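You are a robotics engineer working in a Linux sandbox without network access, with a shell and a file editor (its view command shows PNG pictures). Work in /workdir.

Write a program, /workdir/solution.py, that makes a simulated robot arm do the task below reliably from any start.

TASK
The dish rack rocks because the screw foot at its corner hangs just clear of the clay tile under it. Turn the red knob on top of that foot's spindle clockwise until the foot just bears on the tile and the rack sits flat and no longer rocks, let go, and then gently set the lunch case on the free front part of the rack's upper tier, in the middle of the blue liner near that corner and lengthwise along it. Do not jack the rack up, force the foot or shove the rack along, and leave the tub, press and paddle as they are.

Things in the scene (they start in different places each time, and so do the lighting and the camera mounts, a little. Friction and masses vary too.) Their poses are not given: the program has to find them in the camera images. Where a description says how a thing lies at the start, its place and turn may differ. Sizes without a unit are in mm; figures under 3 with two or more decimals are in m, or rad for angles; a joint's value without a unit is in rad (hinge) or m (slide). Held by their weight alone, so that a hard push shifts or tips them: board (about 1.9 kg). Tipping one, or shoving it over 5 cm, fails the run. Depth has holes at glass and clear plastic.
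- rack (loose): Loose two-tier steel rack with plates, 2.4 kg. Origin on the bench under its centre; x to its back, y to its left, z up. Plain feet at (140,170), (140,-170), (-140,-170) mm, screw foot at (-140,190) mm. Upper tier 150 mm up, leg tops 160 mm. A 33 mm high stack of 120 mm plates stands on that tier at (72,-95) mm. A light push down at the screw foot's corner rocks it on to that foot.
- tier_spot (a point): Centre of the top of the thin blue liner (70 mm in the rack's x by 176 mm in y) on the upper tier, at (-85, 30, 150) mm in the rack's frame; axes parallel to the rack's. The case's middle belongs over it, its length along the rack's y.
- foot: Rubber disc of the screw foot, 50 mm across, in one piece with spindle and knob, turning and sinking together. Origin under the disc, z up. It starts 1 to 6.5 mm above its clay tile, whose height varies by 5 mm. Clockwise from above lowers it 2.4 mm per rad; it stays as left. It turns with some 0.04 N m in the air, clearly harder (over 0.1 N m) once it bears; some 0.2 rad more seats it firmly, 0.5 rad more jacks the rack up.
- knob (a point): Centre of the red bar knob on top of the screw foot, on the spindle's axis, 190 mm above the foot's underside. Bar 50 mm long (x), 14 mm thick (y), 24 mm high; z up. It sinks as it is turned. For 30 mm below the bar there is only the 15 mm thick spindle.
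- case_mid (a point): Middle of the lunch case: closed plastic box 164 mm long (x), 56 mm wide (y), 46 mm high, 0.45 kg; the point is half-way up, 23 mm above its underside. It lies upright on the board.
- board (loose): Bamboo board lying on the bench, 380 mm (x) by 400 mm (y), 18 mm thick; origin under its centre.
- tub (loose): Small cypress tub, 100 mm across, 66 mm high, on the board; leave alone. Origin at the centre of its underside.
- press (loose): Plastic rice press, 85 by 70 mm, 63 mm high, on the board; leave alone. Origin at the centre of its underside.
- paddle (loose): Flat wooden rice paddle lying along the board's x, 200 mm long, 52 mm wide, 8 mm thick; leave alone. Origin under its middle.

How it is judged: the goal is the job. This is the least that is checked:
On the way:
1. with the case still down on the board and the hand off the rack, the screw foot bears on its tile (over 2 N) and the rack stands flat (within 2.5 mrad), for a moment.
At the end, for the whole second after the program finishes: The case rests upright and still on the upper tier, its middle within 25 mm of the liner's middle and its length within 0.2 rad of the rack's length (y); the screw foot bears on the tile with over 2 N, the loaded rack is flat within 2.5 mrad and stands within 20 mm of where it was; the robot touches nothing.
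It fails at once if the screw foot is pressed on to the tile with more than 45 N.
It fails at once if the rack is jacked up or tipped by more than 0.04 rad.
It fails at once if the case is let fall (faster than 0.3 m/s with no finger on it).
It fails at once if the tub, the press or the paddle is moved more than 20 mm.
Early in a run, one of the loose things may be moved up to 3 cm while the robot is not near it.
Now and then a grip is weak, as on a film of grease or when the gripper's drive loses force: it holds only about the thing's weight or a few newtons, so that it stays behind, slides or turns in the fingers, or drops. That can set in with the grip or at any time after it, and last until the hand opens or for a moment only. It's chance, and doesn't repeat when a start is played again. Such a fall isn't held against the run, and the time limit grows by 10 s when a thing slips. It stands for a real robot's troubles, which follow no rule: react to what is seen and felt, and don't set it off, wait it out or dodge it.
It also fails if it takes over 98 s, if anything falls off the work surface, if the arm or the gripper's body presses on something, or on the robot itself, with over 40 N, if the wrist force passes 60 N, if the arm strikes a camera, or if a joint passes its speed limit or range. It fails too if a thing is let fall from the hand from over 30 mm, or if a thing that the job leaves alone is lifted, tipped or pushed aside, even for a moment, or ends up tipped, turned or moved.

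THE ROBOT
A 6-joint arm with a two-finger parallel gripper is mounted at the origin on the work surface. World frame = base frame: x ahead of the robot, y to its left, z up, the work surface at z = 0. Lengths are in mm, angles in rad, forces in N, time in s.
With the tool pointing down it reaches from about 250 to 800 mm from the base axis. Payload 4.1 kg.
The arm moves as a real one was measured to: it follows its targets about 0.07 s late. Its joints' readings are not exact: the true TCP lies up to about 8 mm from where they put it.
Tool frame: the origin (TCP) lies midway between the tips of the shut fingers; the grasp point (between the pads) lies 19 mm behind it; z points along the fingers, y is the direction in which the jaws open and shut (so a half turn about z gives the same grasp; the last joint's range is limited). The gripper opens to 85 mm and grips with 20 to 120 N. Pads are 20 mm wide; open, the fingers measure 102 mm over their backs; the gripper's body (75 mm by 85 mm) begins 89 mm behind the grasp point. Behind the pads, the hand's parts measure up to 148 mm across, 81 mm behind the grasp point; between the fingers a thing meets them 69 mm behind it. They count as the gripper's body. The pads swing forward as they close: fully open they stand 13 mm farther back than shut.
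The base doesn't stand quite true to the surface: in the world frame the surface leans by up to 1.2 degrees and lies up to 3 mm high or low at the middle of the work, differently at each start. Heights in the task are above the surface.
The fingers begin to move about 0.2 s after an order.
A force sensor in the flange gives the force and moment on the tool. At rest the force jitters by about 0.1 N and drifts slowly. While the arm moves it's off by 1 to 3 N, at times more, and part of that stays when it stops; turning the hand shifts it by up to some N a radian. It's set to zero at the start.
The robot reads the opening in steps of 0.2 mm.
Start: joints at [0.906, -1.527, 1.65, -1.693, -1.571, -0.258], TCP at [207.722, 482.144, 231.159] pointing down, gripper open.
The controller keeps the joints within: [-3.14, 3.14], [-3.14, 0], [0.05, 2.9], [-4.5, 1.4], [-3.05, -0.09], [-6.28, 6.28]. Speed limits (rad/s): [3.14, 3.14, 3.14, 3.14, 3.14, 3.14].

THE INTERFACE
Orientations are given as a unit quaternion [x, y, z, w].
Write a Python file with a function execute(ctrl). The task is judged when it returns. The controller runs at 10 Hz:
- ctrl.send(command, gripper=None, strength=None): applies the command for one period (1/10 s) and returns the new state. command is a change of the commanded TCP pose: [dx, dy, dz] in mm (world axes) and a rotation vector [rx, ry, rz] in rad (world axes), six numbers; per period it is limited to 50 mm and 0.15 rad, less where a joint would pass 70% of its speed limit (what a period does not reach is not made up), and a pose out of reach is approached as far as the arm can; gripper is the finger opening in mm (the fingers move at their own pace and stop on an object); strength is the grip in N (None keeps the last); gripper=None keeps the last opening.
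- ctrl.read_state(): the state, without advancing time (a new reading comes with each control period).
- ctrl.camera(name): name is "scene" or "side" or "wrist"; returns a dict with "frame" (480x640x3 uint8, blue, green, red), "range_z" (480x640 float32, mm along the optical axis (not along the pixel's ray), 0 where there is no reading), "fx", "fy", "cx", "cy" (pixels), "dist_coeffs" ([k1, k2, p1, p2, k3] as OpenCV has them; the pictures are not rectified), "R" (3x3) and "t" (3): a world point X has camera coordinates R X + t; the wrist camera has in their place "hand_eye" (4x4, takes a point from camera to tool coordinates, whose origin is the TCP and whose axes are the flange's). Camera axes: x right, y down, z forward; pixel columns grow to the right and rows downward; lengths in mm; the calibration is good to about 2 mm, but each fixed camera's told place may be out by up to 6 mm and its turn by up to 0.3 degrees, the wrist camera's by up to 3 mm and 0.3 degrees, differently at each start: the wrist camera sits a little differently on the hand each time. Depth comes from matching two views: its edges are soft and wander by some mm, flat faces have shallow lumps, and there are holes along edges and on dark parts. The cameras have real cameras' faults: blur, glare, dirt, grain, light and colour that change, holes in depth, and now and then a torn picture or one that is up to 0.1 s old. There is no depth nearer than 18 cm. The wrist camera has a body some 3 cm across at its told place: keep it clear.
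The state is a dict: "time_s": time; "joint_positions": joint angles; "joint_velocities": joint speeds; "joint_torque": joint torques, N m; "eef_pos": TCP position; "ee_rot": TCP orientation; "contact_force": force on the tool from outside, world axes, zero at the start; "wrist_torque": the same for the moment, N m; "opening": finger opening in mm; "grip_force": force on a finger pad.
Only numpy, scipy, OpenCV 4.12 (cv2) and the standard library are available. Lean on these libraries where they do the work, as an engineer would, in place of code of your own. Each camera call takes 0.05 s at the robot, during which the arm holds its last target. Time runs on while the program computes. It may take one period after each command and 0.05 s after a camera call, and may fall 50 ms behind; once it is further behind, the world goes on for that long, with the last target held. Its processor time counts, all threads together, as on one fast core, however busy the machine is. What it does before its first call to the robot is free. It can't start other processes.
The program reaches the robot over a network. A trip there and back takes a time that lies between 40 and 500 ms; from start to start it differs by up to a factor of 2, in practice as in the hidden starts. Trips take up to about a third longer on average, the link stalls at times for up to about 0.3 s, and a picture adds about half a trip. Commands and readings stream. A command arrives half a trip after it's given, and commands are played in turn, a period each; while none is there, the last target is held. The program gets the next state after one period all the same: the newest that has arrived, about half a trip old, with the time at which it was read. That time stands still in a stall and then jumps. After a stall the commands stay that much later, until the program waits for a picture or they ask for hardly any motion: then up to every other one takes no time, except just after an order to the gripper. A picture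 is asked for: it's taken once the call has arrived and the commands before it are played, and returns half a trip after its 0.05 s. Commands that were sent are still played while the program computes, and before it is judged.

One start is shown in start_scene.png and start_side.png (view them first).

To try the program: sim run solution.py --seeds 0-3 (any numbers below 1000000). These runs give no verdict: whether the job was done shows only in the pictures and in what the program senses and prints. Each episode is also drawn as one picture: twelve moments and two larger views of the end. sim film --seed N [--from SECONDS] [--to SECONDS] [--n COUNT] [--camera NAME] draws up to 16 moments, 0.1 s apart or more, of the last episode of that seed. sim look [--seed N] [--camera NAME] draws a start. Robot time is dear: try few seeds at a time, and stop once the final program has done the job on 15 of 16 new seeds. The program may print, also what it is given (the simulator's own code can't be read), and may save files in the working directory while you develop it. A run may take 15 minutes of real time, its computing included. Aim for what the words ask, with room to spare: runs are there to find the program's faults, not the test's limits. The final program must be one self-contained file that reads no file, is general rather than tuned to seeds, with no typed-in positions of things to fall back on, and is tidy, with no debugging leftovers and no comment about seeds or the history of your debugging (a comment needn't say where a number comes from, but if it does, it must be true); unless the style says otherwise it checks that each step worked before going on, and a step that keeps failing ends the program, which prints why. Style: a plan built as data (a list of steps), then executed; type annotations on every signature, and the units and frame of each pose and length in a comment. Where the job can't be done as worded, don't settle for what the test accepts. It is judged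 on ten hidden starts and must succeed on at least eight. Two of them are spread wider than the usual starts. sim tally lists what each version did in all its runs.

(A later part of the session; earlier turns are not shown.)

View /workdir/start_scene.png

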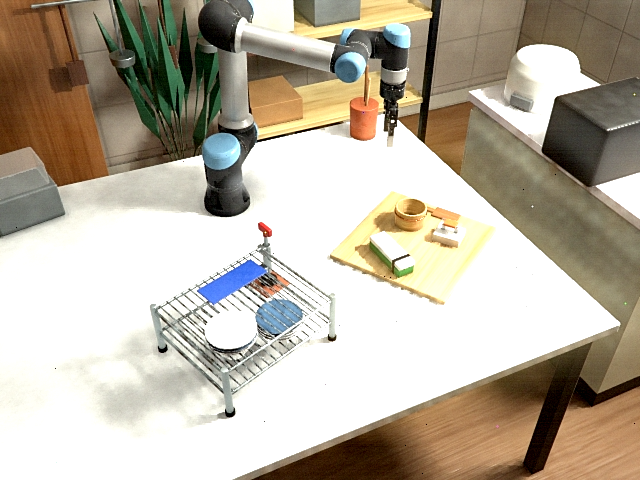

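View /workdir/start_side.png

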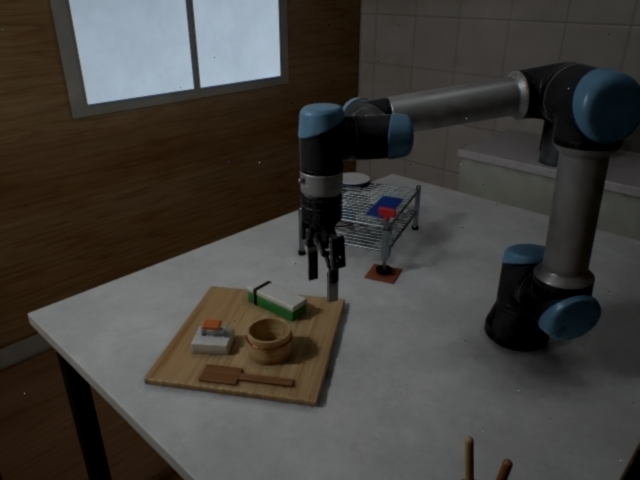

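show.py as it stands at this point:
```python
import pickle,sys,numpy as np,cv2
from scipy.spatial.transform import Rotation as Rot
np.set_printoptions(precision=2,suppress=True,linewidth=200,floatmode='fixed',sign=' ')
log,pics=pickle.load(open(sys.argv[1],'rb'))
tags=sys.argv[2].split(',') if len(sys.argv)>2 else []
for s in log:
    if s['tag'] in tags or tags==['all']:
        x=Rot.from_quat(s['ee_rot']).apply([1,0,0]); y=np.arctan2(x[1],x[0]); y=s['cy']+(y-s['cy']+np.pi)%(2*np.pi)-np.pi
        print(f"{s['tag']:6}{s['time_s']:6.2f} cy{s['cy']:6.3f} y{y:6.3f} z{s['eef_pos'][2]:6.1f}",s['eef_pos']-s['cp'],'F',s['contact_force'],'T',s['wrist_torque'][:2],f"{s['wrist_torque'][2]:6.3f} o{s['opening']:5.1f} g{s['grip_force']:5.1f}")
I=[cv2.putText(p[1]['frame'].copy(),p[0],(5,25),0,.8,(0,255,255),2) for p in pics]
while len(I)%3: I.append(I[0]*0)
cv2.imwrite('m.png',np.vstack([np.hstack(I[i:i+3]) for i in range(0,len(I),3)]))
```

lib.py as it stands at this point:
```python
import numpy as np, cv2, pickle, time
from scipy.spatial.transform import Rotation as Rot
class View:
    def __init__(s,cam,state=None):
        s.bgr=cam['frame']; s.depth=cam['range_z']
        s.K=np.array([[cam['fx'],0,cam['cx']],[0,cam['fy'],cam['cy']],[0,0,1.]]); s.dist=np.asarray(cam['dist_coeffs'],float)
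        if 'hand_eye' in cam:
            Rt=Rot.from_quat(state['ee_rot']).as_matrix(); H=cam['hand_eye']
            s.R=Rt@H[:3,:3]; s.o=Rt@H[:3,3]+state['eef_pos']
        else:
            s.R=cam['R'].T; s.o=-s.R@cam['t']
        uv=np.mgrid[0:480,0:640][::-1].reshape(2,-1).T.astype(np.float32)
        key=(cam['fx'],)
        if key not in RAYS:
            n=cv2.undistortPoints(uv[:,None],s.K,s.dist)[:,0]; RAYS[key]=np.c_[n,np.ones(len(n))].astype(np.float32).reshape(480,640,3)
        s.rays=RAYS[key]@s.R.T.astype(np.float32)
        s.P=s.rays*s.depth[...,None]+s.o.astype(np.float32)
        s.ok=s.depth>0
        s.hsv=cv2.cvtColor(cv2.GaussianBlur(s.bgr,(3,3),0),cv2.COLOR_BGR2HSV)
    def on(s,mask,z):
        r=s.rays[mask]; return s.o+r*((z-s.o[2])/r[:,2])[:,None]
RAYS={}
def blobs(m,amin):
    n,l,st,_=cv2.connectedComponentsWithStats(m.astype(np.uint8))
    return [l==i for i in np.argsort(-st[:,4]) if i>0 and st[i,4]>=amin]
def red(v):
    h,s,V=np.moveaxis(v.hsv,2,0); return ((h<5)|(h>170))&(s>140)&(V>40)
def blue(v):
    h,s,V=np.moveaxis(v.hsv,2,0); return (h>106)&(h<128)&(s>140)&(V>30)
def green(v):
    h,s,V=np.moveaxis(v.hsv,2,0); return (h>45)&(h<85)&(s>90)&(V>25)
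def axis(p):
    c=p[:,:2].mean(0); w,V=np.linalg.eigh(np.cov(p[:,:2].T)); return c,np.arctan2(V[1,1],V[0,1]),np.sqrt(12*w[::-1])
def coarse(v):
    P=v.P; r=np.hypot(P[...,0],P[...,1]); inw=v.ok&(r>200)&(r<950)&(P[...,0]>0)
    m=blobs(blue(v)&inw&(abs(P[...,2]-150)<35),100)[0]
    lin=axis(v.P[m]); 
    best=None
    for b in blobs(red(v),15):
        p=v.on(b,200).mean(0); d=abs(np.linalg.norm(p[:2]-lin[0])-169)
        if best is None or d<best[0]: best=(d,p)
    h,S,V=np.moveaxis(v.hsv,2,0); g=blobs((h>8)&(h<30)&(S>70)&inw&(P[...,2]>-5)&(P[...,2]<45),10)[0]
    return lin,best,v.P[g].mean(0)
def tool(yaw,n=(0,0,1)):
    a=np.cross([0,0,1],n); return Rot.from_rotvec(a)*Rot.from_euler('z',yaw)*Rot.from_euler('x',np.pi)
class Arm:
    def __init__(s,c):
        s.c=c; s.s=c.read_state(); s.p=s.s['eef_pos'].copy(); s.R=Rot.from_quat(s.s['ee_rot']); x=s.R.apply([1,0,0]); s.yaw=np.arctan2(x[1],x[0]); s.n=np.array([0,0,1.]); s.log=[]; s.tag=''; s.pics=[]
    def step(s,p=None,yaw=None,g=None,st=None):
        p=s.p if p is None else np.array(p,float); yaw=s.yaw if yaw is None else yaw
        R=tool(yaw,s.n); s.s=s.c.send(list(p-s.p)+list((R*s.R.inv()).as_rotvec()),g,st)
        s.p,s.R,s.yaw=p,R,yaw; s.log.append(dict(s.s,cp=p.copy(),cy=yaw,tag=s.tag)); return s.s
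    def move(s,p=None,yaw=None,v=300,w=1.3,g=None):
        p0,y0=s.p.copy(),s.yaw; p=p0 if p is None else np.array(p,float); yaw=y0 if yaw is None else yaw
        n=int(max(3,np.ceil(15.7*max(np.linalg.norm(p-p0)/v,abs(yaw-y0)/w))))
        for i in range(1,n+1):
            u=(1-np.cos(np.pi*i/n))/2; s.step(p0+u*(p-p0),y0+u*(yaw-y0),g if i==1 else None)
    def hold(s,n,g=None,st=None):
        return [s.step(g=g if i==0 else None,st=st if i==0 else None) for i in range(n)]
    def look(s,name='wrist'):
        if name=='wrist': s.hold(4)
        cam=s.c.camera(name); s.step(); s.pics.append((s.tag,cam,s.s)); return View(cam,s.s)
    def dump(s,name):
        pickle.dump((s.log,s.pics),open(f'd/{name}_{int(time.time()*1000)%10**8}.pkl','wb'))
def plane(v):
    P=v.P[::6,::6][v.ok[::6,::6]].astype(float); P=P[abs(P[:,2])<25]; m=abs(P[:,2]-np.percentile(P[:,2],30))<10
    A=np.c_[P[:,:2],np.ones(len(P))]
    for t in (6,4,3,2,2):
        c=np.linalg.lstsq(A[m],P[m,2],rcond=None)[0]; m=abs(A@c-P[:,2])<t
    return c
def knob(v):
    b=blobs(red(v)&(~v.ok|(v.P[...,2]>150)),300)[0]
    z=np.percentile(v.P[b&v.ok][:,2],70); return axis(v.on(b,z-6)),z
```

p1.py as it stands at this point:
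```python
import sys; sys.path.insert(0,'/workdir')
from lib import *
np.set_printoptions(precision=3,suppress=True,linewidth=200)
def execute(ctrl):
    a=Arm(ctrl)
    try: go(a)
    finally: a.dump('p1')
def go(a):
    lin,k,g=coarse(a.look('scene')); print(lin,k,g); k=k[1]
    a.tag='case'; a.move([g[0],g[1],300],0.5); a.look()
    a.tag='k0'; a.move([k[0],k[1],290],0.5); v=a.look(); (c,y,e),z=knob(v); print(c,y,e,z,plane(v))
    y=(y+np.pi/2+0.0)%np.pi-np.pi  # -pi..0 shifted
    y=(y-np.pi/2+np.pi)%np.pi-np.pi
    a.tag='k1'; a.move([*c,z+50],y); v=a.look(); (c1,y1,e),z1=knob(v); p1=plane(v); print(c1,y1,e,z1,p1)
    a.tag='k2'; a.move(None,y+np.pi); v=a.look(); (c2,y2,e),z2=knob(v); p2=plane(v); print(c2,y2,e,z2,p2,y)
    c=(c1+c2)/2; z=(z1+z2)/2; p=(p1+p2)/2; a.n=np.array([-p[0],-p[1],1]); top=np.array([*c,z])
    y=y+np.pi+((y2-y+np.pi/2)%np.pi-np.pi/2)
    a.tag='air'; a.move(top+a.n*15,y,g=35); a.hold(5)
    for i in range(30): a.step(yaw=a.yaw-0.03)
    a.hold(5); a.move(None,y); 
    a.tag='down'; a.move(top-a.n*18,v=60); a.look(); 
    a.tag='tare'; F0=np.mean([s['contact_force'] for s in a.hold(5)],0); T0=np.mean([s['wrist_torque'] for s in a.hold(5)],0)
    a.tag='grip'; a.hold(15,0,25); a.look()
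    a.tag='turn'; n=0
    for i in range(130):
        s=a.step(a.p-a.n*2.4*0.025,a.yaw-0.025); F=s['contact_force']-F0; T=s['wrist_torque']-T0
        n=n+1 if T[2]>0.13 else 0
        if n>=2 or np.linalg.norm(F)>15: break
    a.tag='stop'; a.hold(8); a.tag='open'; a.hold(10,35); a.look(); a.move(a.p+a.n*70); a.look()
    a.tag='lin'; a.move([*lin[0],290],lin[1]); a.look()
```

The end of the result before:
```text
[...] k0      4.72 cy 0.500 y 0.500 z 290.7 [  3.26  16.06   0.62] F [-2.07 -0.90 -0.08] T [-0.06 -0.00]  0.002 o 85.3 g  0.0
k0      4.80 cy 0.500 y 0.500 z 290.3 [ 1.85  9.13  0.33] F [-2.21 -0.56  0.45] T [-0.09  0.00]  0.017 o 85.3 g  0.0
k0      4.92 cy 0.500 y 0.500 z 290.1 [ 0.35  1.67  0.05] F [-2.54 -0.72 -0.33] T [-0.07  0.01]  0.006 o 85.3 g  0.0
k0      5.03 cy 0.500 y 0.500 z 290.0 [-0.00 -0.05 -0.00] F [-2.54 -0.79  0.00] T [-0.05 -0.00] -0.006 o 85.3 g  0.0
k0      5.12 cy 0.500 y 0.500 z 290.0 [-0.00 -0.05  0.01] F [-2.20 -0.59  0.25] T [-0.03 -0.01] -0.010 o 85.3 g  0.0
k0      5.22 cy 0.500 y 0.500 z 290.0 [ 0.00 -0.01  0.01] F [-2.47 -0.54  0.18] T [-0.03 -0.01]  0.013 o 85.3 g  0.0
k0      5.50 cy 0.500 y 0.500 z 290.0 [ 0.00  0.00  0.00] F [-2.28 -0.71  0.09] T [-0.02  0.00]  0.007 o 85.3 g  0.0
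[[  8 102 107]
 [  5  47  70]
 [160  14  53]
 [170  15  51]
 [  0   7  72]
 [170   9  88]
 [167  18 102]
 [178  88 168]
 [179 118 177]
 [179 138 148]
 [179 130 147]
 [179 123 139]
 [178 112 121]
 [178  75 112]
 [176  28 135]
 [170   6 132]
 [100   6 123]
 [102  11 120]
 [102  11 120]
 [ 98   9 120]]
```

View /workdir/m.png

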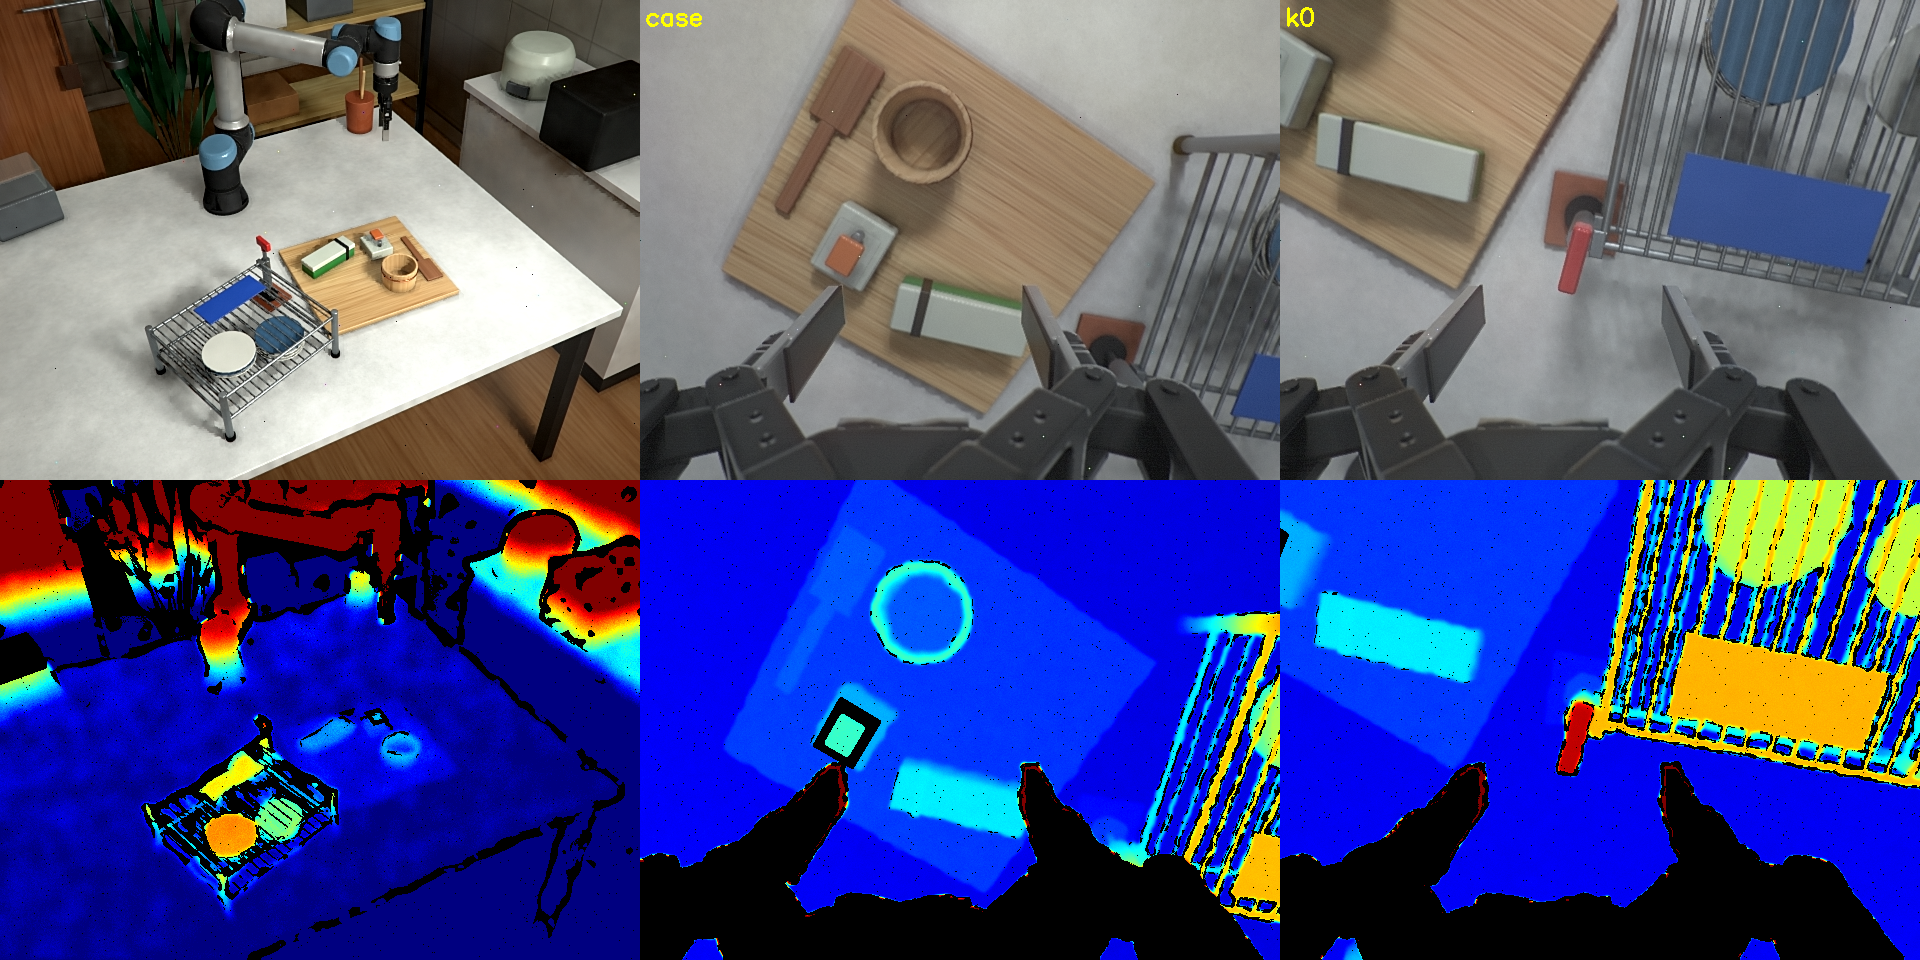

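```bash
cd /workdir; rm d/p1_*; python3 - <<'E'
s=open('lib.py').read()
s=s.replace("b=blobs(red(v)&(~v.ok|(v.P[...,2]>150)),300)[0]","h,S,V=np.moveaxis(v.hsv,2,0); hi=cv2.dilate((v.ok&(v.P[...,2]>180)).astype(np.uint8),np.ones((11,11)))>0; b=blobs(((h<4)|(h>168))&(S>75)&hi,300)[0]")
open('lib.py','w').write(s)
E
sed -i "s/a.tag='case'; a.move/#/" p1.py
sim run p1.py --seeds 1 && python3 show.py d/p1_* air,down,tare,grip,turn,stop,open
```

View /workdir/m.png

```text
seed 1: ran (36.83 s)
  peaks (forces smoothed over 0.04 s; joint_speed as a share of its limit): {'wrist_N': 6.97, 'joint_speed': 0.43}
  printed:
    (array([ 591.886, -169.435], dtype=float32), np.float64(1.9119066898035122), array([162.71 ,  59.829])) (np.float64(16.526519515191637), array([504.697, -44.35 , 200.   ])) [560.659 239.141   8.089]
    [497.935 -42.635] -2.9069082562585775 [51.516 12.856] 219.35538 [-0.004 -0.002 10.56 ]
    [499.7   -41.956] -2.9187478540284135 [49.016 13.393] 219.39859 [-0.001 -0.002  8.717]
    [497.679 -42.214] -2.9064309947152074 [51.158 13.394] 219.4192 [-0.005 -0.002 10.824] -2.9069082562585775
seed 1 drawn, picture: /workdir/pics/film_4_1.png
1 run
air    13.59 cy 0.235 y 0.235 z 269.4 [-0.20 -0.15  8.74] F [-3.28 -0.67  0.73] T [-0.03  0.03] -0.011 o 85.3 g  0.0
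air    13.70 cy 0.235 y 0.235 z 263.9 [-0.29 -0.40 20.76] F [-3.81 -0.66  0.15] T [-0.03  0.01] -0.014 o 85.3 g  0.0
air    13.80 cy 0.235 y 0.235 z 249.7 [-0.07 -0.33 15.33] F [-2.98 -1.58 -0.99] T [-0.03 -0.02] -0.020 o 82.9 g  0.0
air    13.89 cy 0.235 y 0.235 z 238.9 [-0.22 -0.03  4.48] F [-3.52 -1.26 -0.57] T [-0.02 -0.01] -0.008 o 69.4 g  0.0
air    13.99 cy 0.235 y 0.235 z 234.3 [-0.19  0.07 -0.11] F [-3.12 -0.47 -0.18] T [-0.02 -0.01] -0.014 o 54.5 g  0.0
air    14.09 cy 0.235 y 0.235 z 234.3 [-0.02  0.01 -0.07] F [-3.78 -0.50  0.60] T [-0.02 -0.00] -0.002 o 39.5 g  0.0
air    14.18 cy 0.235 y 0.235 z 234.4 [ 0.00  0.00 -0.01] F [-3.19 -0.63  0.75] T [-0.03 -0.00] -0.012 o 35.1 g  0.0
air    14.29 cy 0.235 y 0.235 z 234.4 [ 0.00  0.00  0.00] F [-3.32  0.10  0.59] T [-0.02 -0.01] -0.003 o 35.1 g  0.0
air    14.39 cy 0.205 y 0.235 z 234.4 [-0.00  0.00 -0.00] F [-3.39 -0.34  0.19] T [-0.01 -0.01] -0.018 o 35.1 g  0.0
air    14.49 cy 0.175 y 0.222 z 234.4 [ 0.00 -0.00  0.00] F [-3.70 -0.13  0.46] T [-0.02 -0.00] -0.001 o 35.1 g  0.0
air    14.60 cy 0.145 y 0.191 z 234.4 [ 0.00  0.00  0.00] F [-3.40  0.01  0.02] T [-0.02 -0.00] -0.004 o 35.1 g  0.0
air    14.69 cy 0.115 y 0.166 z 234.4 [-0.00  0.00 -0.00] F [-3.72 -0.58  0.12] T [-0.02  0.00] -0.008 o 35.1 g  0.0
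air    14.80 cy 0.085 y 0.133 z 234.4 [ 0.00 -0.00  0.00] F [-3.92 -0.31  0.17] T [-0.03  0.00] -0.021 o 35.1 g  0.0
air    14.89 cy 0.055 y 0.106 z 234.4 [ 0.00  0.00  0.01] F [-3.92 -0.33  0.12] T [-0.02 -0.01] -0.001 o 35.1 g  0.0
air    14.98 cy 0.025 y 0.078 z 234.4 [ 0.00  0.00  0.00] F [-4.13 -0.32  0.63] T [-0.02 -0.00] -0.020 o 35.1 g  0.0
air    15.07 cy-0.005 y 0.051 z 234.4 [-0.00  0.00 -0.00] F [-4.05 -0.25  0.39] T [-0.02  0.01] -0.008 o 35.1 g  0.0
air    15.19 cy-0.035 y 0.016 z 234.4 [-0.00  0.00 -0.00] F [-4.76 -0.52 -0.18] T [-0.02 -0.00] -0.018 o 35.1 g  0.0
air    15.30 cy-0.065 y-0.017 z 234.4 [ 0.01  0.00  0.01] F [-5.16  0.33 -0.29] T [-0.01  0.00] -0.025 o 35.1 g  0.0
air    15.39 cy-0.095 y-0.044 z 234.4 [ 0.00  0.00  0.00] F [-4.54 -0.28  0.48] T [-0.03  0.01] -0.024 o 35.1 g  0.0
air    15.50 cy-0.125 y-0.077 z 234.4 [ 0.00  0.00  0.00] F [-4.47 -0.22  0.07] T [-0.03 -0.01] -0.022 o 35.1 g  0.0
air    15.53 cy-0.155 y-0.087 z 234.4 [ 0.00  0.00  0.00] F [-4.99  0.26  0.05] T [-0.02 -0.01] -0.018 o 35.1 g  0.0
air    15.69 cy-0.185 y-0.134 z 234.4 [ 0.00  0.00  0.00] F [-4.97  0.30 -0.23] T [-0.02  0.01] -0.023 o 35.1 g  0.0
air    15.80 cy-0.215 y-0.167 z 234.4 [ 0.00  0.00  0.00] F [-5.10  0.38 -0.36] T [-0.03  0.01] -0.040 o 35.1 g  0.0
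air    15.90 cy-0.245 y-0.197 z 234.4 [ 0.00  0.00  0.00] F [-5.38  0.40 -0.23] T [-0.01  0.01] -0.027 o 35.1 g  0.0
air    16.00 cy-0.275 y-0.227 z 234.4 [ 0.00  0.00  0.00] F [-5.45 -0.21  0.39] T [-0.02  0.01] -0.043 o 35.1 g  0.0
air    16.10 cy-0.305 y-0.257 z 234.4 [ 0.01  0.00  0.01] F [-5.67  0.02  0.48] T [-0.02 -0.01] -0.046 o 35.1 g  0.0
air    16.20 cy-0.335 y-0.287 z 234.4 [ 0.00  0.00  0.00] F [-6.30  0.72  0.36] T [-0.02  0.00] -0.040 o 35.1 g  0.0
air    16.29 cy-0.365 y-0.314 z 234.4 [ 0.00  0.00  0.00] F [-5.48  1.14  0.59] T [-0.01 -0.00] -0.035 o 35.1 g  0.0
air    16.39 cy-0.395 y-0.344 z 234.4 [ 0.00  0.00  0.00] F [-5.68  0.96  0.23] T [-0.02  0.01] -0.036 o 35.1 g  0.0
air    16.50 cy-0.425 y-0.377 z 234.4 [ 0.00  0.00  0.00] F [-5.95  0.76  0.16] T [ 0.01  0.01] -0.045 o 35.1 g  0.0
air    16.59 cy-0.455 y-0.404 z 234.4 [-0.00  0.00 -0.00] F [-6.02  1.23  0.35] T [-0.01  0.00] -0.054 o 35.1 g  0.0
air    16.69 cy-0.485 y-0.434 z 234.4 [ 0.01  0.00  0.01] F [-5.73  0.85  0.85] T [-0.03  0.00] -0.065 o 35.1 g  0.0
air    16.80 cy-0.515 y-0.467 z 234.4 [-0.00  0.00 -0.00] F [-6.15  1.12  0.27] T [-0.02  0.01] -0.055 o 35.1 g  0.0
air    16.88 cy-0.545 y-0.489 z 234.4 [-0.00  0.00 -0.00] F [-6.25  1.40  0.05] T [-0.00  0.03] -0.039 o 35.1 g  0.0
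air    16.99 cy-0.575 y-0.524 z 234.4 [ 0.01  0.00  0.01] F [-6.47  1.31  0.57] T [-0.01  0.01] -0.062 o 35.1 g  0.0
air    17.10 cy-0.605 y-0.557 z 234.4 [ 0.00  0.00  0.01] F [-6.31  1.94  0.28] T [-0.01  0.02] -0.069 o 35.1 g  0.0
air    17.20 cy-0.635 y-0.587 z 234.4 [ 0.00  0.00  0.00] F [-6.20  2.08 -0.07] T [-0.01  0.01] -0.048 o 35.1 g  0.0
air    17.30 cy-0.665 y-0.617 z 234.4 [ 0.00  0.00  0.01] F [-6.47  1.84  0.18] T [-0.01 -0.01] -0.065 o 35.1 g  0.0
air    17.40 cy-0.665 y-0.647 z 234.4 [ 0.00 -0.00  0.01] F [-6.25  1.53  0.09] T [-0.01  0.00] -0.058 o 35.1 g  0.0
air    17.50 cy-0.665 y-0.663 z 234.4 [ 0.00 -0.00  0.01] F [-6.11  2.09  0.15] T [-0.00  0.02] -0.068 o 35.1 g  0.0
air    17.59 cy-0.665 y-0.665 z 234.4 [ 0.00 -0.00  0.01] F [-6.10  2.12  0.39] T [-0.00  0.01] -0.064 o 35.1 g  0.0
air    17.69 cy-0.665 y-0.665 z 234.4 [ 0.00 -0.00  0.01] F [-6.13  2.30  0.07] T [-0.01  0.01] -0.061 o 35.1 g  0.0
air    17.80 cy-0.665 y-0.665 z 234.4 [ 0.00  0.00  0.01] F [-6.66  2.06  0.14] T [-0.01  0.01] -0.052 o 35.1 g  0.0
air    17.90 cy-0.647 y-0.665 z 234.4 [ 0.00 -0.00  0.01] F [-6.25  2.09 -0.00] T [-0.00  0.02] -0.061 o 35.1 g  0.0
air    17.99 cy-0.593 y-0.662 z 234.4 [ 0.00 -0.00  0.01] F [-6.32  2.10  0.18] T [-0.02  0.01] -0.065 o 35.1 g  0.0
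air    18.09 cy-0.510 y-0.639 z 234.4 [ 0.00  0.00  0.01] F [-5.68  1.40  0.56] T [-0.01  0.00] -0.075 o 35.1 g  0.0
air    18.18 cy-0.402 y-0.597 z 234.4 [ 0.00  0.00  0.01] F [-6.06  1.47  0.64] T [-0.02  0.01] -0.061 o 35.1 g  0.0
air    18.30 cy-0.279 y-0.492 z 234.4 [ 0.00  0.00  0.01] F [-5.56  1.81  0.26] T [-0.01  0.01] -0.053 o 35.1 g  0.0
air    18.39 cy-0.151 y-0.393 z 234.4 [-0.00  0.00 -0.00] F [-4.75  0.87  0.07] T [-0.03 -0.00] -0.041 o 35.1 g  0.0
air    18.50 cy-0.028 y-0.260 z 234.4 [-0.00  0.00 -0.00] F [-6.05  0.80  1.11] T [-0.02  0.01] -0.049 o 35.1 g  0.0
air    18.59 cy 0.080 y-0.145 z 234.4 [ 0.00  0.00  0.00] F [-5.34  0.91 -0.01] T [-0.03  0.00] -0.032 o 35.1 g  0.0
air    18.69 cy 0.164 y-0.024 z 234.4 [ 0.00 -0.00  0.00] F [-4.09 -0.58  0.59] T [-0.02  0.01] -0.019 o 35.1 g  0.0
air    18.79 cy 0.217 y 0.082 z 234.4 [-0.00  0.00 -0.00] F [-4.68  0.10  0.68] T [-0.02  0.00] -0.010 o 35.1 g  0.0
air    18.89 cy 0.235 y 0.163 z 234.4 [ 0.00  0.00  0.00] F [-4.33 -0.77  0.90] T [-0.03 -0.00] -0.018 o 35.1 g  0.0
down   18.98 cy 0.235 y 0.211 z 234.4 [ 0.01  0.00  1.00] F [-3.92 -0.47  0.26] T [-0.03  0.00]  0.003 o 35.1 g  0.0
down   19.08 cy 0.235 y 0.232 z 234.3 [ 0.03 -0.00  3.78] F [-3.53 -0.92  0.43] T [-0.01 -0.01] -0.014 o 35.1 g  0.0
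down   19.19 cy 0.235 y 0.235 z 233.1 [ 0.08 -0.01  6.97] F [-3.64 -0.77  0.61] T [-0.03 -0.01] -0.008 o 35.1 g  0.0
down   19.29 cy 0.235 y 0.235 z 230.2 [ 0.05  0.01  9.40] F [-2.96 -0.51 -0.09] T [-0.02 -0.02] -0.010 o 35.1 g  0.0
down   19.39 cy 0.235 y 0.235 z 225.8 [ 0.07 -0.01 10.77] F [-2.94 -1.26  0.09] T [-0.02 -0.01] -0.011 o 35.1 g  0.0
down   19.50 cy 0.235 y 0.235 z 220.0 [  0.06   0.00  10.32] F [-3.81 -0.38  0.90] T [-0.02 -0.00] -0.010 o 35.1 g  0.0
down   19.60 cy 0.235 y 0.235 z 214.3 [ 0.03  0.01  9.05] F [-3.81 -0.72  0.82] T [-0.03 -0.01] -0.011 o 35.1 g  0.0
down   19.68 cy 0.235 y 0.235 z 209.9 [ 0.01  0.01  7.49] F [-4.80 -0.98  0.19] T [-0.03 -0.01] -0.003 o 35.1 g  0.0
down   19.79 cy 0.235 y 0.235 z 205.2 [-0.03  0.02  3.80] F [-3.19 -1.11 -0.21] T [-0.02  0.00] -0.016 o 35.1 g  0.0
down   19.90 cy 0.235 y 0.235 z 202.3 [-0.04  0.02  0.94] F [-3.75 -0.56 -0.45] T [-0.02 -0.01] -0.024 o 35.1 g  0.0
down   19.99 cy 0.235 y 0.235 z 201.5 [-0.04  0.02  0.05] F [-3.61 -0.83  0.07] T [-0.02  0.00] -0.017 o 35.1 g  0.0
down   20.09 cy 0.235 y 0.235 z 201.4 [-0.01  0.00 -0.02] F [-3.34 -0.57  0.04] T [-0.02 -0.01] -0.020 o 35.1 g  0.0
down   20.20 cy 0.235 y 0.235 z 201.4 [ 0.00  0.00  0.00] F [-3.61 -0.54  0.53] T [-0.03  0.00] -0.011 o 35.1 g  0.0
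down   20.52 cy 0.235 y 0.235 z 201.4 [ 0.00  0.00  0.00] F [-3.41 -0.61  0.22] T [-0.03 -0.01] -0.008 o 35.1 g  0.0
tare   20.61 cy 0.235 y 0.235 z 201.4 [ 0.00  0.00  0.00] F [-3.76 -0.61  0.11] T [-0.02 -0.01] -0.017 o 35.1 g  0.0
tare   20.71 cy 0.235 y 0.235 z 201.4 [ 0.00  0.00  0.00] F [-3.37 -0.65 -0.12] T [-0.03 -0.01] -0.015 o 35.1 g  0.0
tare   20.82 cy 0.235 y 0.235 z 201.4 [ 0.00  0.00  0.00] F [-3.57 -0.80  0.18] T [-0.03  0.01] -0.005 o 35.1 g  0.0
tare   20.91 cy 0.235 y 0.235 z 201.4 [ 0.00  0.00  0.00] F [-3.70 -0.85  0.16] T [-0.02 -0.01] -0.009 o 35.1 g  0.0
tare   21.02 cy 0.235 y 0.235 z 201.4 [ 0.00  0.00  0.00] F [-3.61 -0.87  0.15] T [-0.03  0.00] -0.023 o 35.1 g  0.0
tare   21.12 cy 0.235 y 0.235 z 201.4 [ 0.00  0.00  0.00] F [-3.59 -0.83  0.08] T [-0.03 -0.00] -0.020 o 35.1 g  0.0
tare   21.22 cy 0.235 y 0.235 z 201.4 [ 0.00  0.00  0.00] F [-3.40 -0.72  0.55] T [-0.03 -0.01] -0.004 o 35.1 g  0.0
tare   21.32 cy 0.235 y 0.235 z 201.4 [ 0.00  0.00  0.00] F [-3.91 -1.00  0.59] T [-0.03  0.01] -0.020 o 35.1 g  0.0
tare   21.42 cy 0.235 y 0.235 z 201.4 [ 0.00  0.00  0.00] F [-3.48 -0.66  0.42] T [-0.03 -0.02] -0.011 o 35.1 g  0.0
tare   21.52 cy 0.235 y 0.235 z 201.4 [ 0.00  0.00  0.00] F [-3.51 -0.69  0.30] T [-0.03 -0.00] -0.014 o 35.1 g  0.0
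grip   21.62 cy 0.235 y 0.235 z 201.4 [ 0.00  0.00  0.00] F [-3.82 -0.45  0.40] T [-0.02 -0.01]  0.000 o 35.1 g  0.0
grip   21.71 cy 0.235 y 0.235 z 201.4 [ 0.00  0.00  0.00] F [-3.72 -0.70  0.30] T [-0.03 -0.01] -0.014 o 35.1 g  0.0
grip   21.82 cy 0.235 y 0.235 z 201.4 [ 0.00  0.00  0.00] F [-3.55 -0.60  0.26] T [-0.03  0.00] -0.003 o 33.7 g  0.0
grip   21.93 cy 0.235 y 0.235 z 201.4 [ 0.00  0.00  0.00] F [-3.65 -1.00 -0.05] T [-0.02 -0.01] -0.017 o 19.2 g  0.0
grip   22.02 cy 0.235 y 0.235 z 201.5 [ 0.00 -0.02  0.05] F [-4.13 -0.58  1.28] T [-0.02  0.15] -0.062 o 12.0 g 28.3
grip   22.12 cy 0.235 y 0.235 z 201.5 [ 0.02 -0.03  0.08] F [-4.26 -0.75  1.30] T [-0.04  0.14] -0.058 o 12.0 g 28.3
grip   22.23 cy 0.235 y 0.235 z 201.5 [ 0.02 -0.03  0.08] F [-3.73 -0.96  1.54] T [-0.03  0.14] -0.070 o 12.0 g 28.3
grip   22.32 cy 0.235 y 0.235 z 201.5 [ 0.02 -0.03  0.08] F [-4.14 -0.40  0.83] T [-0.02  0.14] -0.059 o 12.0 g 28.3
grip   22.40 cy 0.235 y 0.235 z 201.5 [ 0.02 -0.03  0.08] F [-4.31 -0.53  1.35] T [-0.03  0.14] -0.047 o 12.0 g 28.3
grip   22.52 cy 0.235 y 0.235 z 201.5 [ 0.02 -0.03  0.08] F [-4.08 -0.89  1.36] T [-0.02  0.13] -0.059 o 12.0 g 28.3
grip   22.62 cy 0.235 y 0.235 z 201.5 [ 0.02 -0.03  0.08] F [-3.89 -0.56  1.46] T [-0.03  0.15] -0.047 o 12.0 g 28.3
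grip   22.72 cy 0.235 y 0.235 z 201.5 [ 0.01 -0.02  0.08] F [-4.21 -0.71  1.29] T [-0.04  0.14] -0.057 o 12.0 g 28.3
grip   22.82 cy 0.235 y 0.235 z 201.5 [ 0.02 -0.03  0.08] F [-3.89 -0.80  1.20] T [-0.03  0.13] -0.052 o 12.0 g 28.3
grip   22.92 cy 0.235 y 0.235 z 201.5 [ 0.02 -0.03  0.08] F [-4.02 -0.75  1.33] T [-0.03  0.14] -0.060 o 12.0 g 28.3
grip   23.02 cy 0.235 y 0.235 z 201.5 [ 0.02 -0.03  0.08] F [-4.22 -0.86  1.54] T [-0.03  0.14] -0.040 o 12.0 g 28.3
grip   23.12 cy 0.235 y 0.235 z 201.5 [ 0.01 -0.02  0.08] F [-3.71 -0.84  1.51] T [-0.02  0.14] -0.056 o 12.0 g 28.3
grip   23.20 cy 0.235 y 0.235 z 201.5 [ 0.02 -0.03  0.08] F [-4.04 -0.60  1.44] T [-0.03  0.14] -0.057 o 12.0 g 28.3
grip   23.32 cy 0.235 y 0.235 z 201.5 [ 0.02 -0.02  0.08] F [-4.07 -0.91  1.10] T [-0.02  0.14] -0.060 o 12.0 g 28.3
grip   23.41 cy 0.235 y 0.235 z 201.5 [ 0.02 -0.03  0.08] F [-4.09 -0.88  1.43] T [-0.02  0.13] -0.051 o 12.0 g 28.3
grip   23.72 cy 0.235 y 0.235 z 201.5 [ 0.02 -0.03  0.08] F [-4.11 -0.82  1.26] T [-0.04  0.14] -0.048 o 12.0 g 28.3
turn   23.82 cy 0.210 y 0.235 z 201.5 [ 0.02 -0.03  0.14] F [-3.47 -0.94  1.45] T [-0.02  0.14] -0.060 o 12.0 g 28.3
turn   23.92 cy 0.185 y 0.222 z 201.5 [ 0.02 -0.02  0.18] F [-4.31 -1.04  1.28] T [-0.06  0.14]  0.035 o 12.0 g 28.3
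turn   24.02 cy 0.160 y 0.196 z 201.4 [ 0.02 -0.04  0.17] F [-3.98 -0.11  1.13] T [-0.09  0.13]  0.037 o 12.0 g 28.3
turn   24.12 cy 0.135 y 0.173 z 201.3 [ 0.02 -0.05  0.18] F [-4.18 -0.85  1.12] T [-0.13  0.11]  0.023 o 12.0 g 28.3
turn   24.22 cy 0.110 y 0.148 z 201.3 [ 0.02 -0.06  0.18] F [-4.63 -0.22  1.65] T [-0.14  0.11]  0.028 o 12.0 g 28.3
turn   24.32 cy 0.085 y 0.123 z 201.2 [ 0.02 -0.07  0.18] F [-4.33 -1.54  1.35] T [-0.18  0.11]  0.024 o 12.0 g 28.3
turn   24.42 cy 0.060 y 0.098 z 201.2 [ 0.02 -0.08  0.17] F [-4.54 -0.64  1.17] T [-0.20  0.10]  0.016 o 12.0 g 28.3
turn   24.51 cy 0.035 y 0.077 z 201.1 [ 0.02 -0.09  0.19] F [-3.97 -0.65  0.96] T [-0.23  0.11]  0.020 o 12.0 g 28.3
turn   24.62 cy 0.010 y 0.048 z 201.0 [ 0.03 -0.10  0.18] F [-4.86 -0.45  0.67] T [-0.26  0.09]  0.023 o 12.0 g 28.3
turn   24.73 cy-0.015 y 0.023 z 201.0 [ 0.02 -0.11  0.17] F [-4.42 -0.48  1.50] T [-0.28  0.09]  0.027 o 12.0 g 28.3
turn   24.82 cy-0.040 y 0.000 z 200.9 [ 0.02 -0.12  0.18] F [-4.88 -0.78  1.16] T [-0.32  0.10]  0.024 o 12.0 g 28.3
turn   24.92 cy-0.065 y-0.025 z 200.9 [ 0.02 -0.13  0.18] F [-4.91 -0.74  1.13] T [-0.34  0.09]  0.024 o 12.0 g 28.3
turn   25.02 cy-0.090 y-0.052 z 200.8 [ 0.02 -0.14  0.17] F [-4.46 -1.02  1.37] T [-0.37  0.10]  0.027 o 12.0 g 28.3
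turn   25.12 cy-0.115 y-0.077 z 200.7 [ 0.02 -0.15  0.17] F [-4.78 -0.88  1.19] T [-0.39  0.09]  0.019 o 12.0 g 28.3
turn   25.22 cy-0.140 y-0.100 z 200.7 [ 0.02 -0.16  0.18] F [-4.97 -0.60  1.36] T [-0.41  0.10]  0.014 o 12.0 g 28.3
turn   25.32 cy-0.165 y-0.127 z 200.6 [ 0.01 -0.18  0.17] F [-4.69 -1.07  1.45] T [-0.46  0.10]  0.022 o 12.0 g 28.3
turn   25.42 cy-0.190 y-0.150 z 200.6 [ 0.01 -0.18  0.18] F [-5.92 -0.93  1.29] T [-0.48  0.10]  0.016 o 12.0 g 28.3
turn   25.52 cy-0.215 y-0.177 z 200.5 [ 0.01 -0.20  0.17] F [-5.33 -1.21  0.74] T [-0.51  0.12]  0.020 o 12.0 g 28.3
turn   25.62 cy-0.240 y-0.200 z 200.4 [ 0.01 -0.20  0.18] F [-5.35 -0.91  0.80] T [-0.52  0.11]  0.014 o 12.0 g 28.3
turn   25.72 cy-0.265 y-0.225 z 200.4 [ 0.01 -0.21  0.17] F [-5.35 -1.06  0.66] T [-0.55  0.12]  0.028 o 12.0 g 28.3
turn   25.81 cy-0.290 y-0.248 z 200.3 [ 0.01 -0.23  0.18] F [-5.98 -0.71  1.13] T [-0.58  0.14]  0.021 o 12.0 g 28.3
turn   25.92 cy-0.315 y-0.275 z 200.3 [ 0.01 -0.23  0.18] F [-5.67 -0.96  0.94] T [-0.60  0.14]  0.016 o 12.0 g 28.3
turn   26.02 cy-0.340 y-0.300 z 200.2 [ 0.00 -0.25  0.17] F [-5.93 -1.27  1.05] T [-0.64  0.14]  0.005 o 12.0 g 28.3
turn   26.12 cy-0.365 y-0.327 z 200.1 [ 0.00 -0.25  0.17] F [-6.01 -1.00  0.65] T [-0.67  0.17]  0.010 o 12.0 g 28.3
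turn   26.23 cy-0.390 y-0.352 z 200.1 [-0.00 -0.26  0.17] F [-5.89 -0.98  0.87] T [-0.69  0.18]  0.019 o 12.0 g 28.3
turn   26.32 cy-0.415 y-0.377 z 200.0 [-0.00 -0.27  0.17] F [-5.52 -0.88  1.05] T [-0.71  0.18]  0.018 o 12.0 g 28.3
turn   26.42 cy-0.440 y-0.400 z 200.0 [-0.01 -0.28  0.17] F [-6.75 -1.49  0.78] T [-0.74  0.21]  0.012 o 12.0 g 28.3
turn   26.52 cy-0.465 y-0.427 z 199.9 [-0.01 -0.30  0.17] F [-6.66 -1.37  0.76] T [-0.75  0.21]  0.001 o 12.0 g 28.3
turn   26.62 cy-0.490 y-0.452 z 199.8 [-0.02 -0.30  0.17] F [-6.73 -1.11  0.87] T [-0.78  0.22]  0.004 o 12.0 g 28.3
turn   26.73 cy-0.515 y-0.477 z 199.8 [-0.02 -0.32  0.17] F [-6.90 -1.24  1.15] T [-0.81  0.24]  0.007 o 12.0 g 28.3
turn   26.80 cy-0.540 y-0.496 z 199.7 [-0.03 -0.32  0.18] F [-7.22 -1.68  1.58] T [-0.83  0.24]  0.001 o 12.0 g 28.3
turn   26.80 cy-0.565 y-0.496 z 199.7 [-0.03 -0.32  0.24] F [-7.22 -1.68  1.58] T [-0.83  0.24]  0.001 o 12.0 g 28.3
turn   27.02 cy-0.590 y-0.540 z 199.6 [-0.03 -0.34  0.19] F [-6.87 -0.86  0.81] T [-0.86  0.27]  0.013 o 12.0 g 28.3
turn   27.11 cy-0.615 y-0.556 z 199.6 [-0.04 -0.35  0.22] F [-7.21 -1.65  1.22] T [-0.87  0.29] -0.011 o 12.0 g 28.3
turn   27.23 cy-0.640 y-0.585 z 199.5 [-0.02 -0.36  0.23] F [-7.05 -1.32  1.39] T [-0.91  0.32]  0.012 o 12.0 g 28.3
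turn   27.32 cy-0.665 y-0.610 z 199.5 [-0.00 -0.39  0.28] F [-7.11 -1.15  2.05] T [-0.95  0.35]  0.016 o 12.0 g 28.4
turn   27.42 cy-0.690 y-0.633 z 199.5 [ 0.02 -0.41  0.33] F [-7.26 -1.02  2.77] T [-0.98  0.36]  0.037 o 12.0 g 28.4
turn   27.52 cy-0.715 y-0.660 z 199.5 [ 0.03 -0.44  0.37] F [-7.98 -1.57  3.53] T [-1.05  0.44]  0.075 o 12.0 g 28.5
turn   27.62 cy-0.740 y-0.683 z 199.5 [ 0.04 -0.46  0.41] F [-7.59 -1.18  4.41] T [-1.10  0.51]  0.109 o 12.0 g 28.6
turn   27.72 cy-0.765 y-0.708 z 199.5 [ 0.05 -0.49  0.45] F [-8.09 -0.99  4.66] T [-1.09  0.56]  0.146 o 12.0 g 28.6
turn   27.82 cy-0.790 y-0.735 z 199.5 [ 0.08 -0.46  0.51] F [-8.53 -0.50  6.16] T [-0.95  0.59]  0.153 o 12.0 g 28.7
stop   27.92 cy-0.790 y-0.758 z 199.4 [ 0.10 -0.43  0.49] F [-8.50 -0.13  5.83] T [-0.85  0.62]  0.161 o 12.0 g 28.8
stop   28.02 cy-0.790 y-0.784 z 199.4 [ 0.13 -0.39  0.48] F [-8.05  0.57  6.66] T [-0.72  0.64]  0.156 o 12.0 g 28.8
stop   28.12 cy-0.790 y-0.789 z 199.4 [ 0.13 -0.38  0.48] F [-7.94  0.07  6.59] T [-0.72  0.62]  0.156 o 12.0 g 28.8
stop   28.22 cy-0.790 y-0.790 z 199.4 [ 0.13 -0.37  0.48] F [-8.02  0.62  6.63] T [-0.71  0.62]  0.172 o 12.0 g 28.8
stop   28.31 cy-0.790 y-0.790 z 199.4 [ 0.13 -0.37  0.48] F [-8.13  0.42  6.77] T [-0.72  0.62]  0.182 o 12.0 g 28.8
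stop   28.42 cy-0.790 y-0.790 z 199.4 [ 0.13 -0.37  0.49] F [-7.83  0.33  6.63] T [-0.72  0.63]  0.169 o 12.0 g 28.8
stop   28.52 cy-0.790 y-0.790 z 199.4 [ 0.13 -0.37  0.48] F [-7.86 -0.13  6.80] T [-0.72  0.62]  0.184 o 12.0 g 28.8
stop   28.62 cy-0.790 y-0.790 z 199.4 [ 0.13 -0.37  0.49] F [-7.81  0.41  6.71] T [-0.71  0.63]  0.173 o 12.0 g 28.8
open   28.73 cy-0.790 y-0.790 z 199.4 [ 0.13 -0.37  0.48] F [-8.27  0.13  6.55] T [-0.72  0.62]  0.173 o 12.0 g 28.8
open   28.81 cy-0.790 y-0.790 z 199.4 [ 0.13 -0.37  0.48] F [-7.83 -0.18  6.70] T [-0.73  0.63]  0.172 o 12.0 g 28.8
open   28.91 cy-0.790 y-0.790 z 199.4 [ 0.13 -0.37  0.48] F [-7.98 -0.01  6.71] T [-0.72  0.62]  0.185 o 12.0 g 28.8
open   29.02 cy-0.790 y-0.790 z 199.2 [ 0.03 -0.21  0.25] F [-6.18  3.25  0.26] T [ 0.06  0.03] -0.072 o 16.8 g  0.0
open   29.12 cy-0.790 y-0.790 z 199.0 [-0.00 -0.01  0.02] F [-6.11  2.88  0.42] T [-0.01  0.00] -0.068 o 31.6 g  0.0
open   29.23 cy-0.790 y-0.790 z 199.0 [ 0.00 -0.00  0.01] F [-6.48  2.98  0.47] T [-0.00  0.02] -0.062 o 35.1 g  0.0
open   29.32 cy-0.790 y-0.790 z 199.0 [ 0.00 -0.00  0.00] F [-6.10  2.46 -0.10] T [-0.01  0.01] -0.061 o 35.1 g  0.0
open   29.41 cy-0.790 y-0.790 z 199.0 [ 0.00  0.00  0.00] F [-6.29  2.85  0.35] T [-0.01 -0.00] -0.066 o 35.1 g  0.0
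open   29.52 cy-0.790 y-0.790 z 199.0 [ 0.01 -0.00  0.01] F [-6.03  2.66  0.46] T [-0.01 -0.00] -0.063 o 35.1 g  0.0
open   29.62 cy-0.790 y-0.790 z 199.0 [ 0.00  0.00  0.00] F [-6.16  2.71  0.18] T [-0.01  0.01] -0.069 o 35.1 g  0.0
open   29.73 cy-0.790 y-0.790 z 199.0 [ 0.00 -0.00  0.00] F [-6.01  2.68  0.34] T [-0.01  0.00] -0.069 o 35.1 g  0.0
open   29.82 cy-0.790 y-0.790 z 199.0 [ 0.00  0.00  0.00] F [-5.91  2.54  0.29] T [-0.02  0.01] -0.055 o 35.1 g  0.0
open   29.92 cy-0.790 y-0.790 z 199.0 [ 0.00  0.00  0.00] F [-5.91  2.57  0.71] T [-0.01  0.01] -0.060 o 35.1 g  0.0
open   30.02 cy-0.790 y-0.790 z 199.0 [ 0.00 -0.00  0.00] F [-6.34  2.67 -0.12] T [-0.01  0.02] -0.067 o 35.1 g  0.0
open   30.38 cy-0.790 y-0.790 z 199.0 [-0.00 -0.00  0.00] F [-5.86  2.77  0.54] T [-0.01  0.02] -0.075 o 35.1 g  0.0
open   30.48 cy-0.790 y-0.790 z 199.0 [ -0.02  -0.02 -10.25] F [-5.87  2.95  0.61] T [-0.02  0.00] -0.070 o 35.1 g  0.0
open   30.57 cy-0.790 y-0.790 z 203.6 [ -0.31   0.04 -30.30] F [-5.37  2.14 -1.07] T [ 0.01  0.01] -0.071 o 35.1 g  0.0
open   30.68 cy-0.790 y-0.790 z 222.6 [ -0.24   0.01 -36.09] F [-6.04  3.01 -0.44] T [-0.01 -0.02] -0.078 o 35.1 g  0.0
open   30.77 cy-0.790 y-0.790 z 245.5 [  0.12  -0.10 -23.43] F [-8.91  2.27  0.16] T [-0.00  0.00] -0.074 o 35.1 g  0.0
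open   30.88 cy-0.790 y-0.790 z 263.7 [ 0.36 -0.14 -5.21] F [-7.16  2.40  0.39] T [-0.01  0.01] -0.077 o 35.1 g  0.0
open   30.98 cy-0.790 y-0.790 z 269.2 [ 0.27 -0.10  0.26] F [-6.22  2.41  0.07] T [-0.01  0.03] -0.066 o 35.1 g  0.0
open   31.07 cy-0.790 y-0.790 z 269.0 [ 0.05 -0.02  0.09] F [-6.30  2.55 -0.38] T [ 0.00  0.01] -0.074 o 35.1 g  0.0
open   31.17 cy-0.790 y-0.790 z 269.0 [ 0.00  0.00  0.02] F [-6.49  2.50 -0.18] T [ 0.01  0.02] -0.061 o 35.1 g  0.0
open   31.44 cy-0.790 y-0.790 z 268.9 [ 0.00 -0.00 -0.00] F [-6.30  2.30 -0.26] T [-0.00  0.01] -0.076 o 35.1 g  0.0
```

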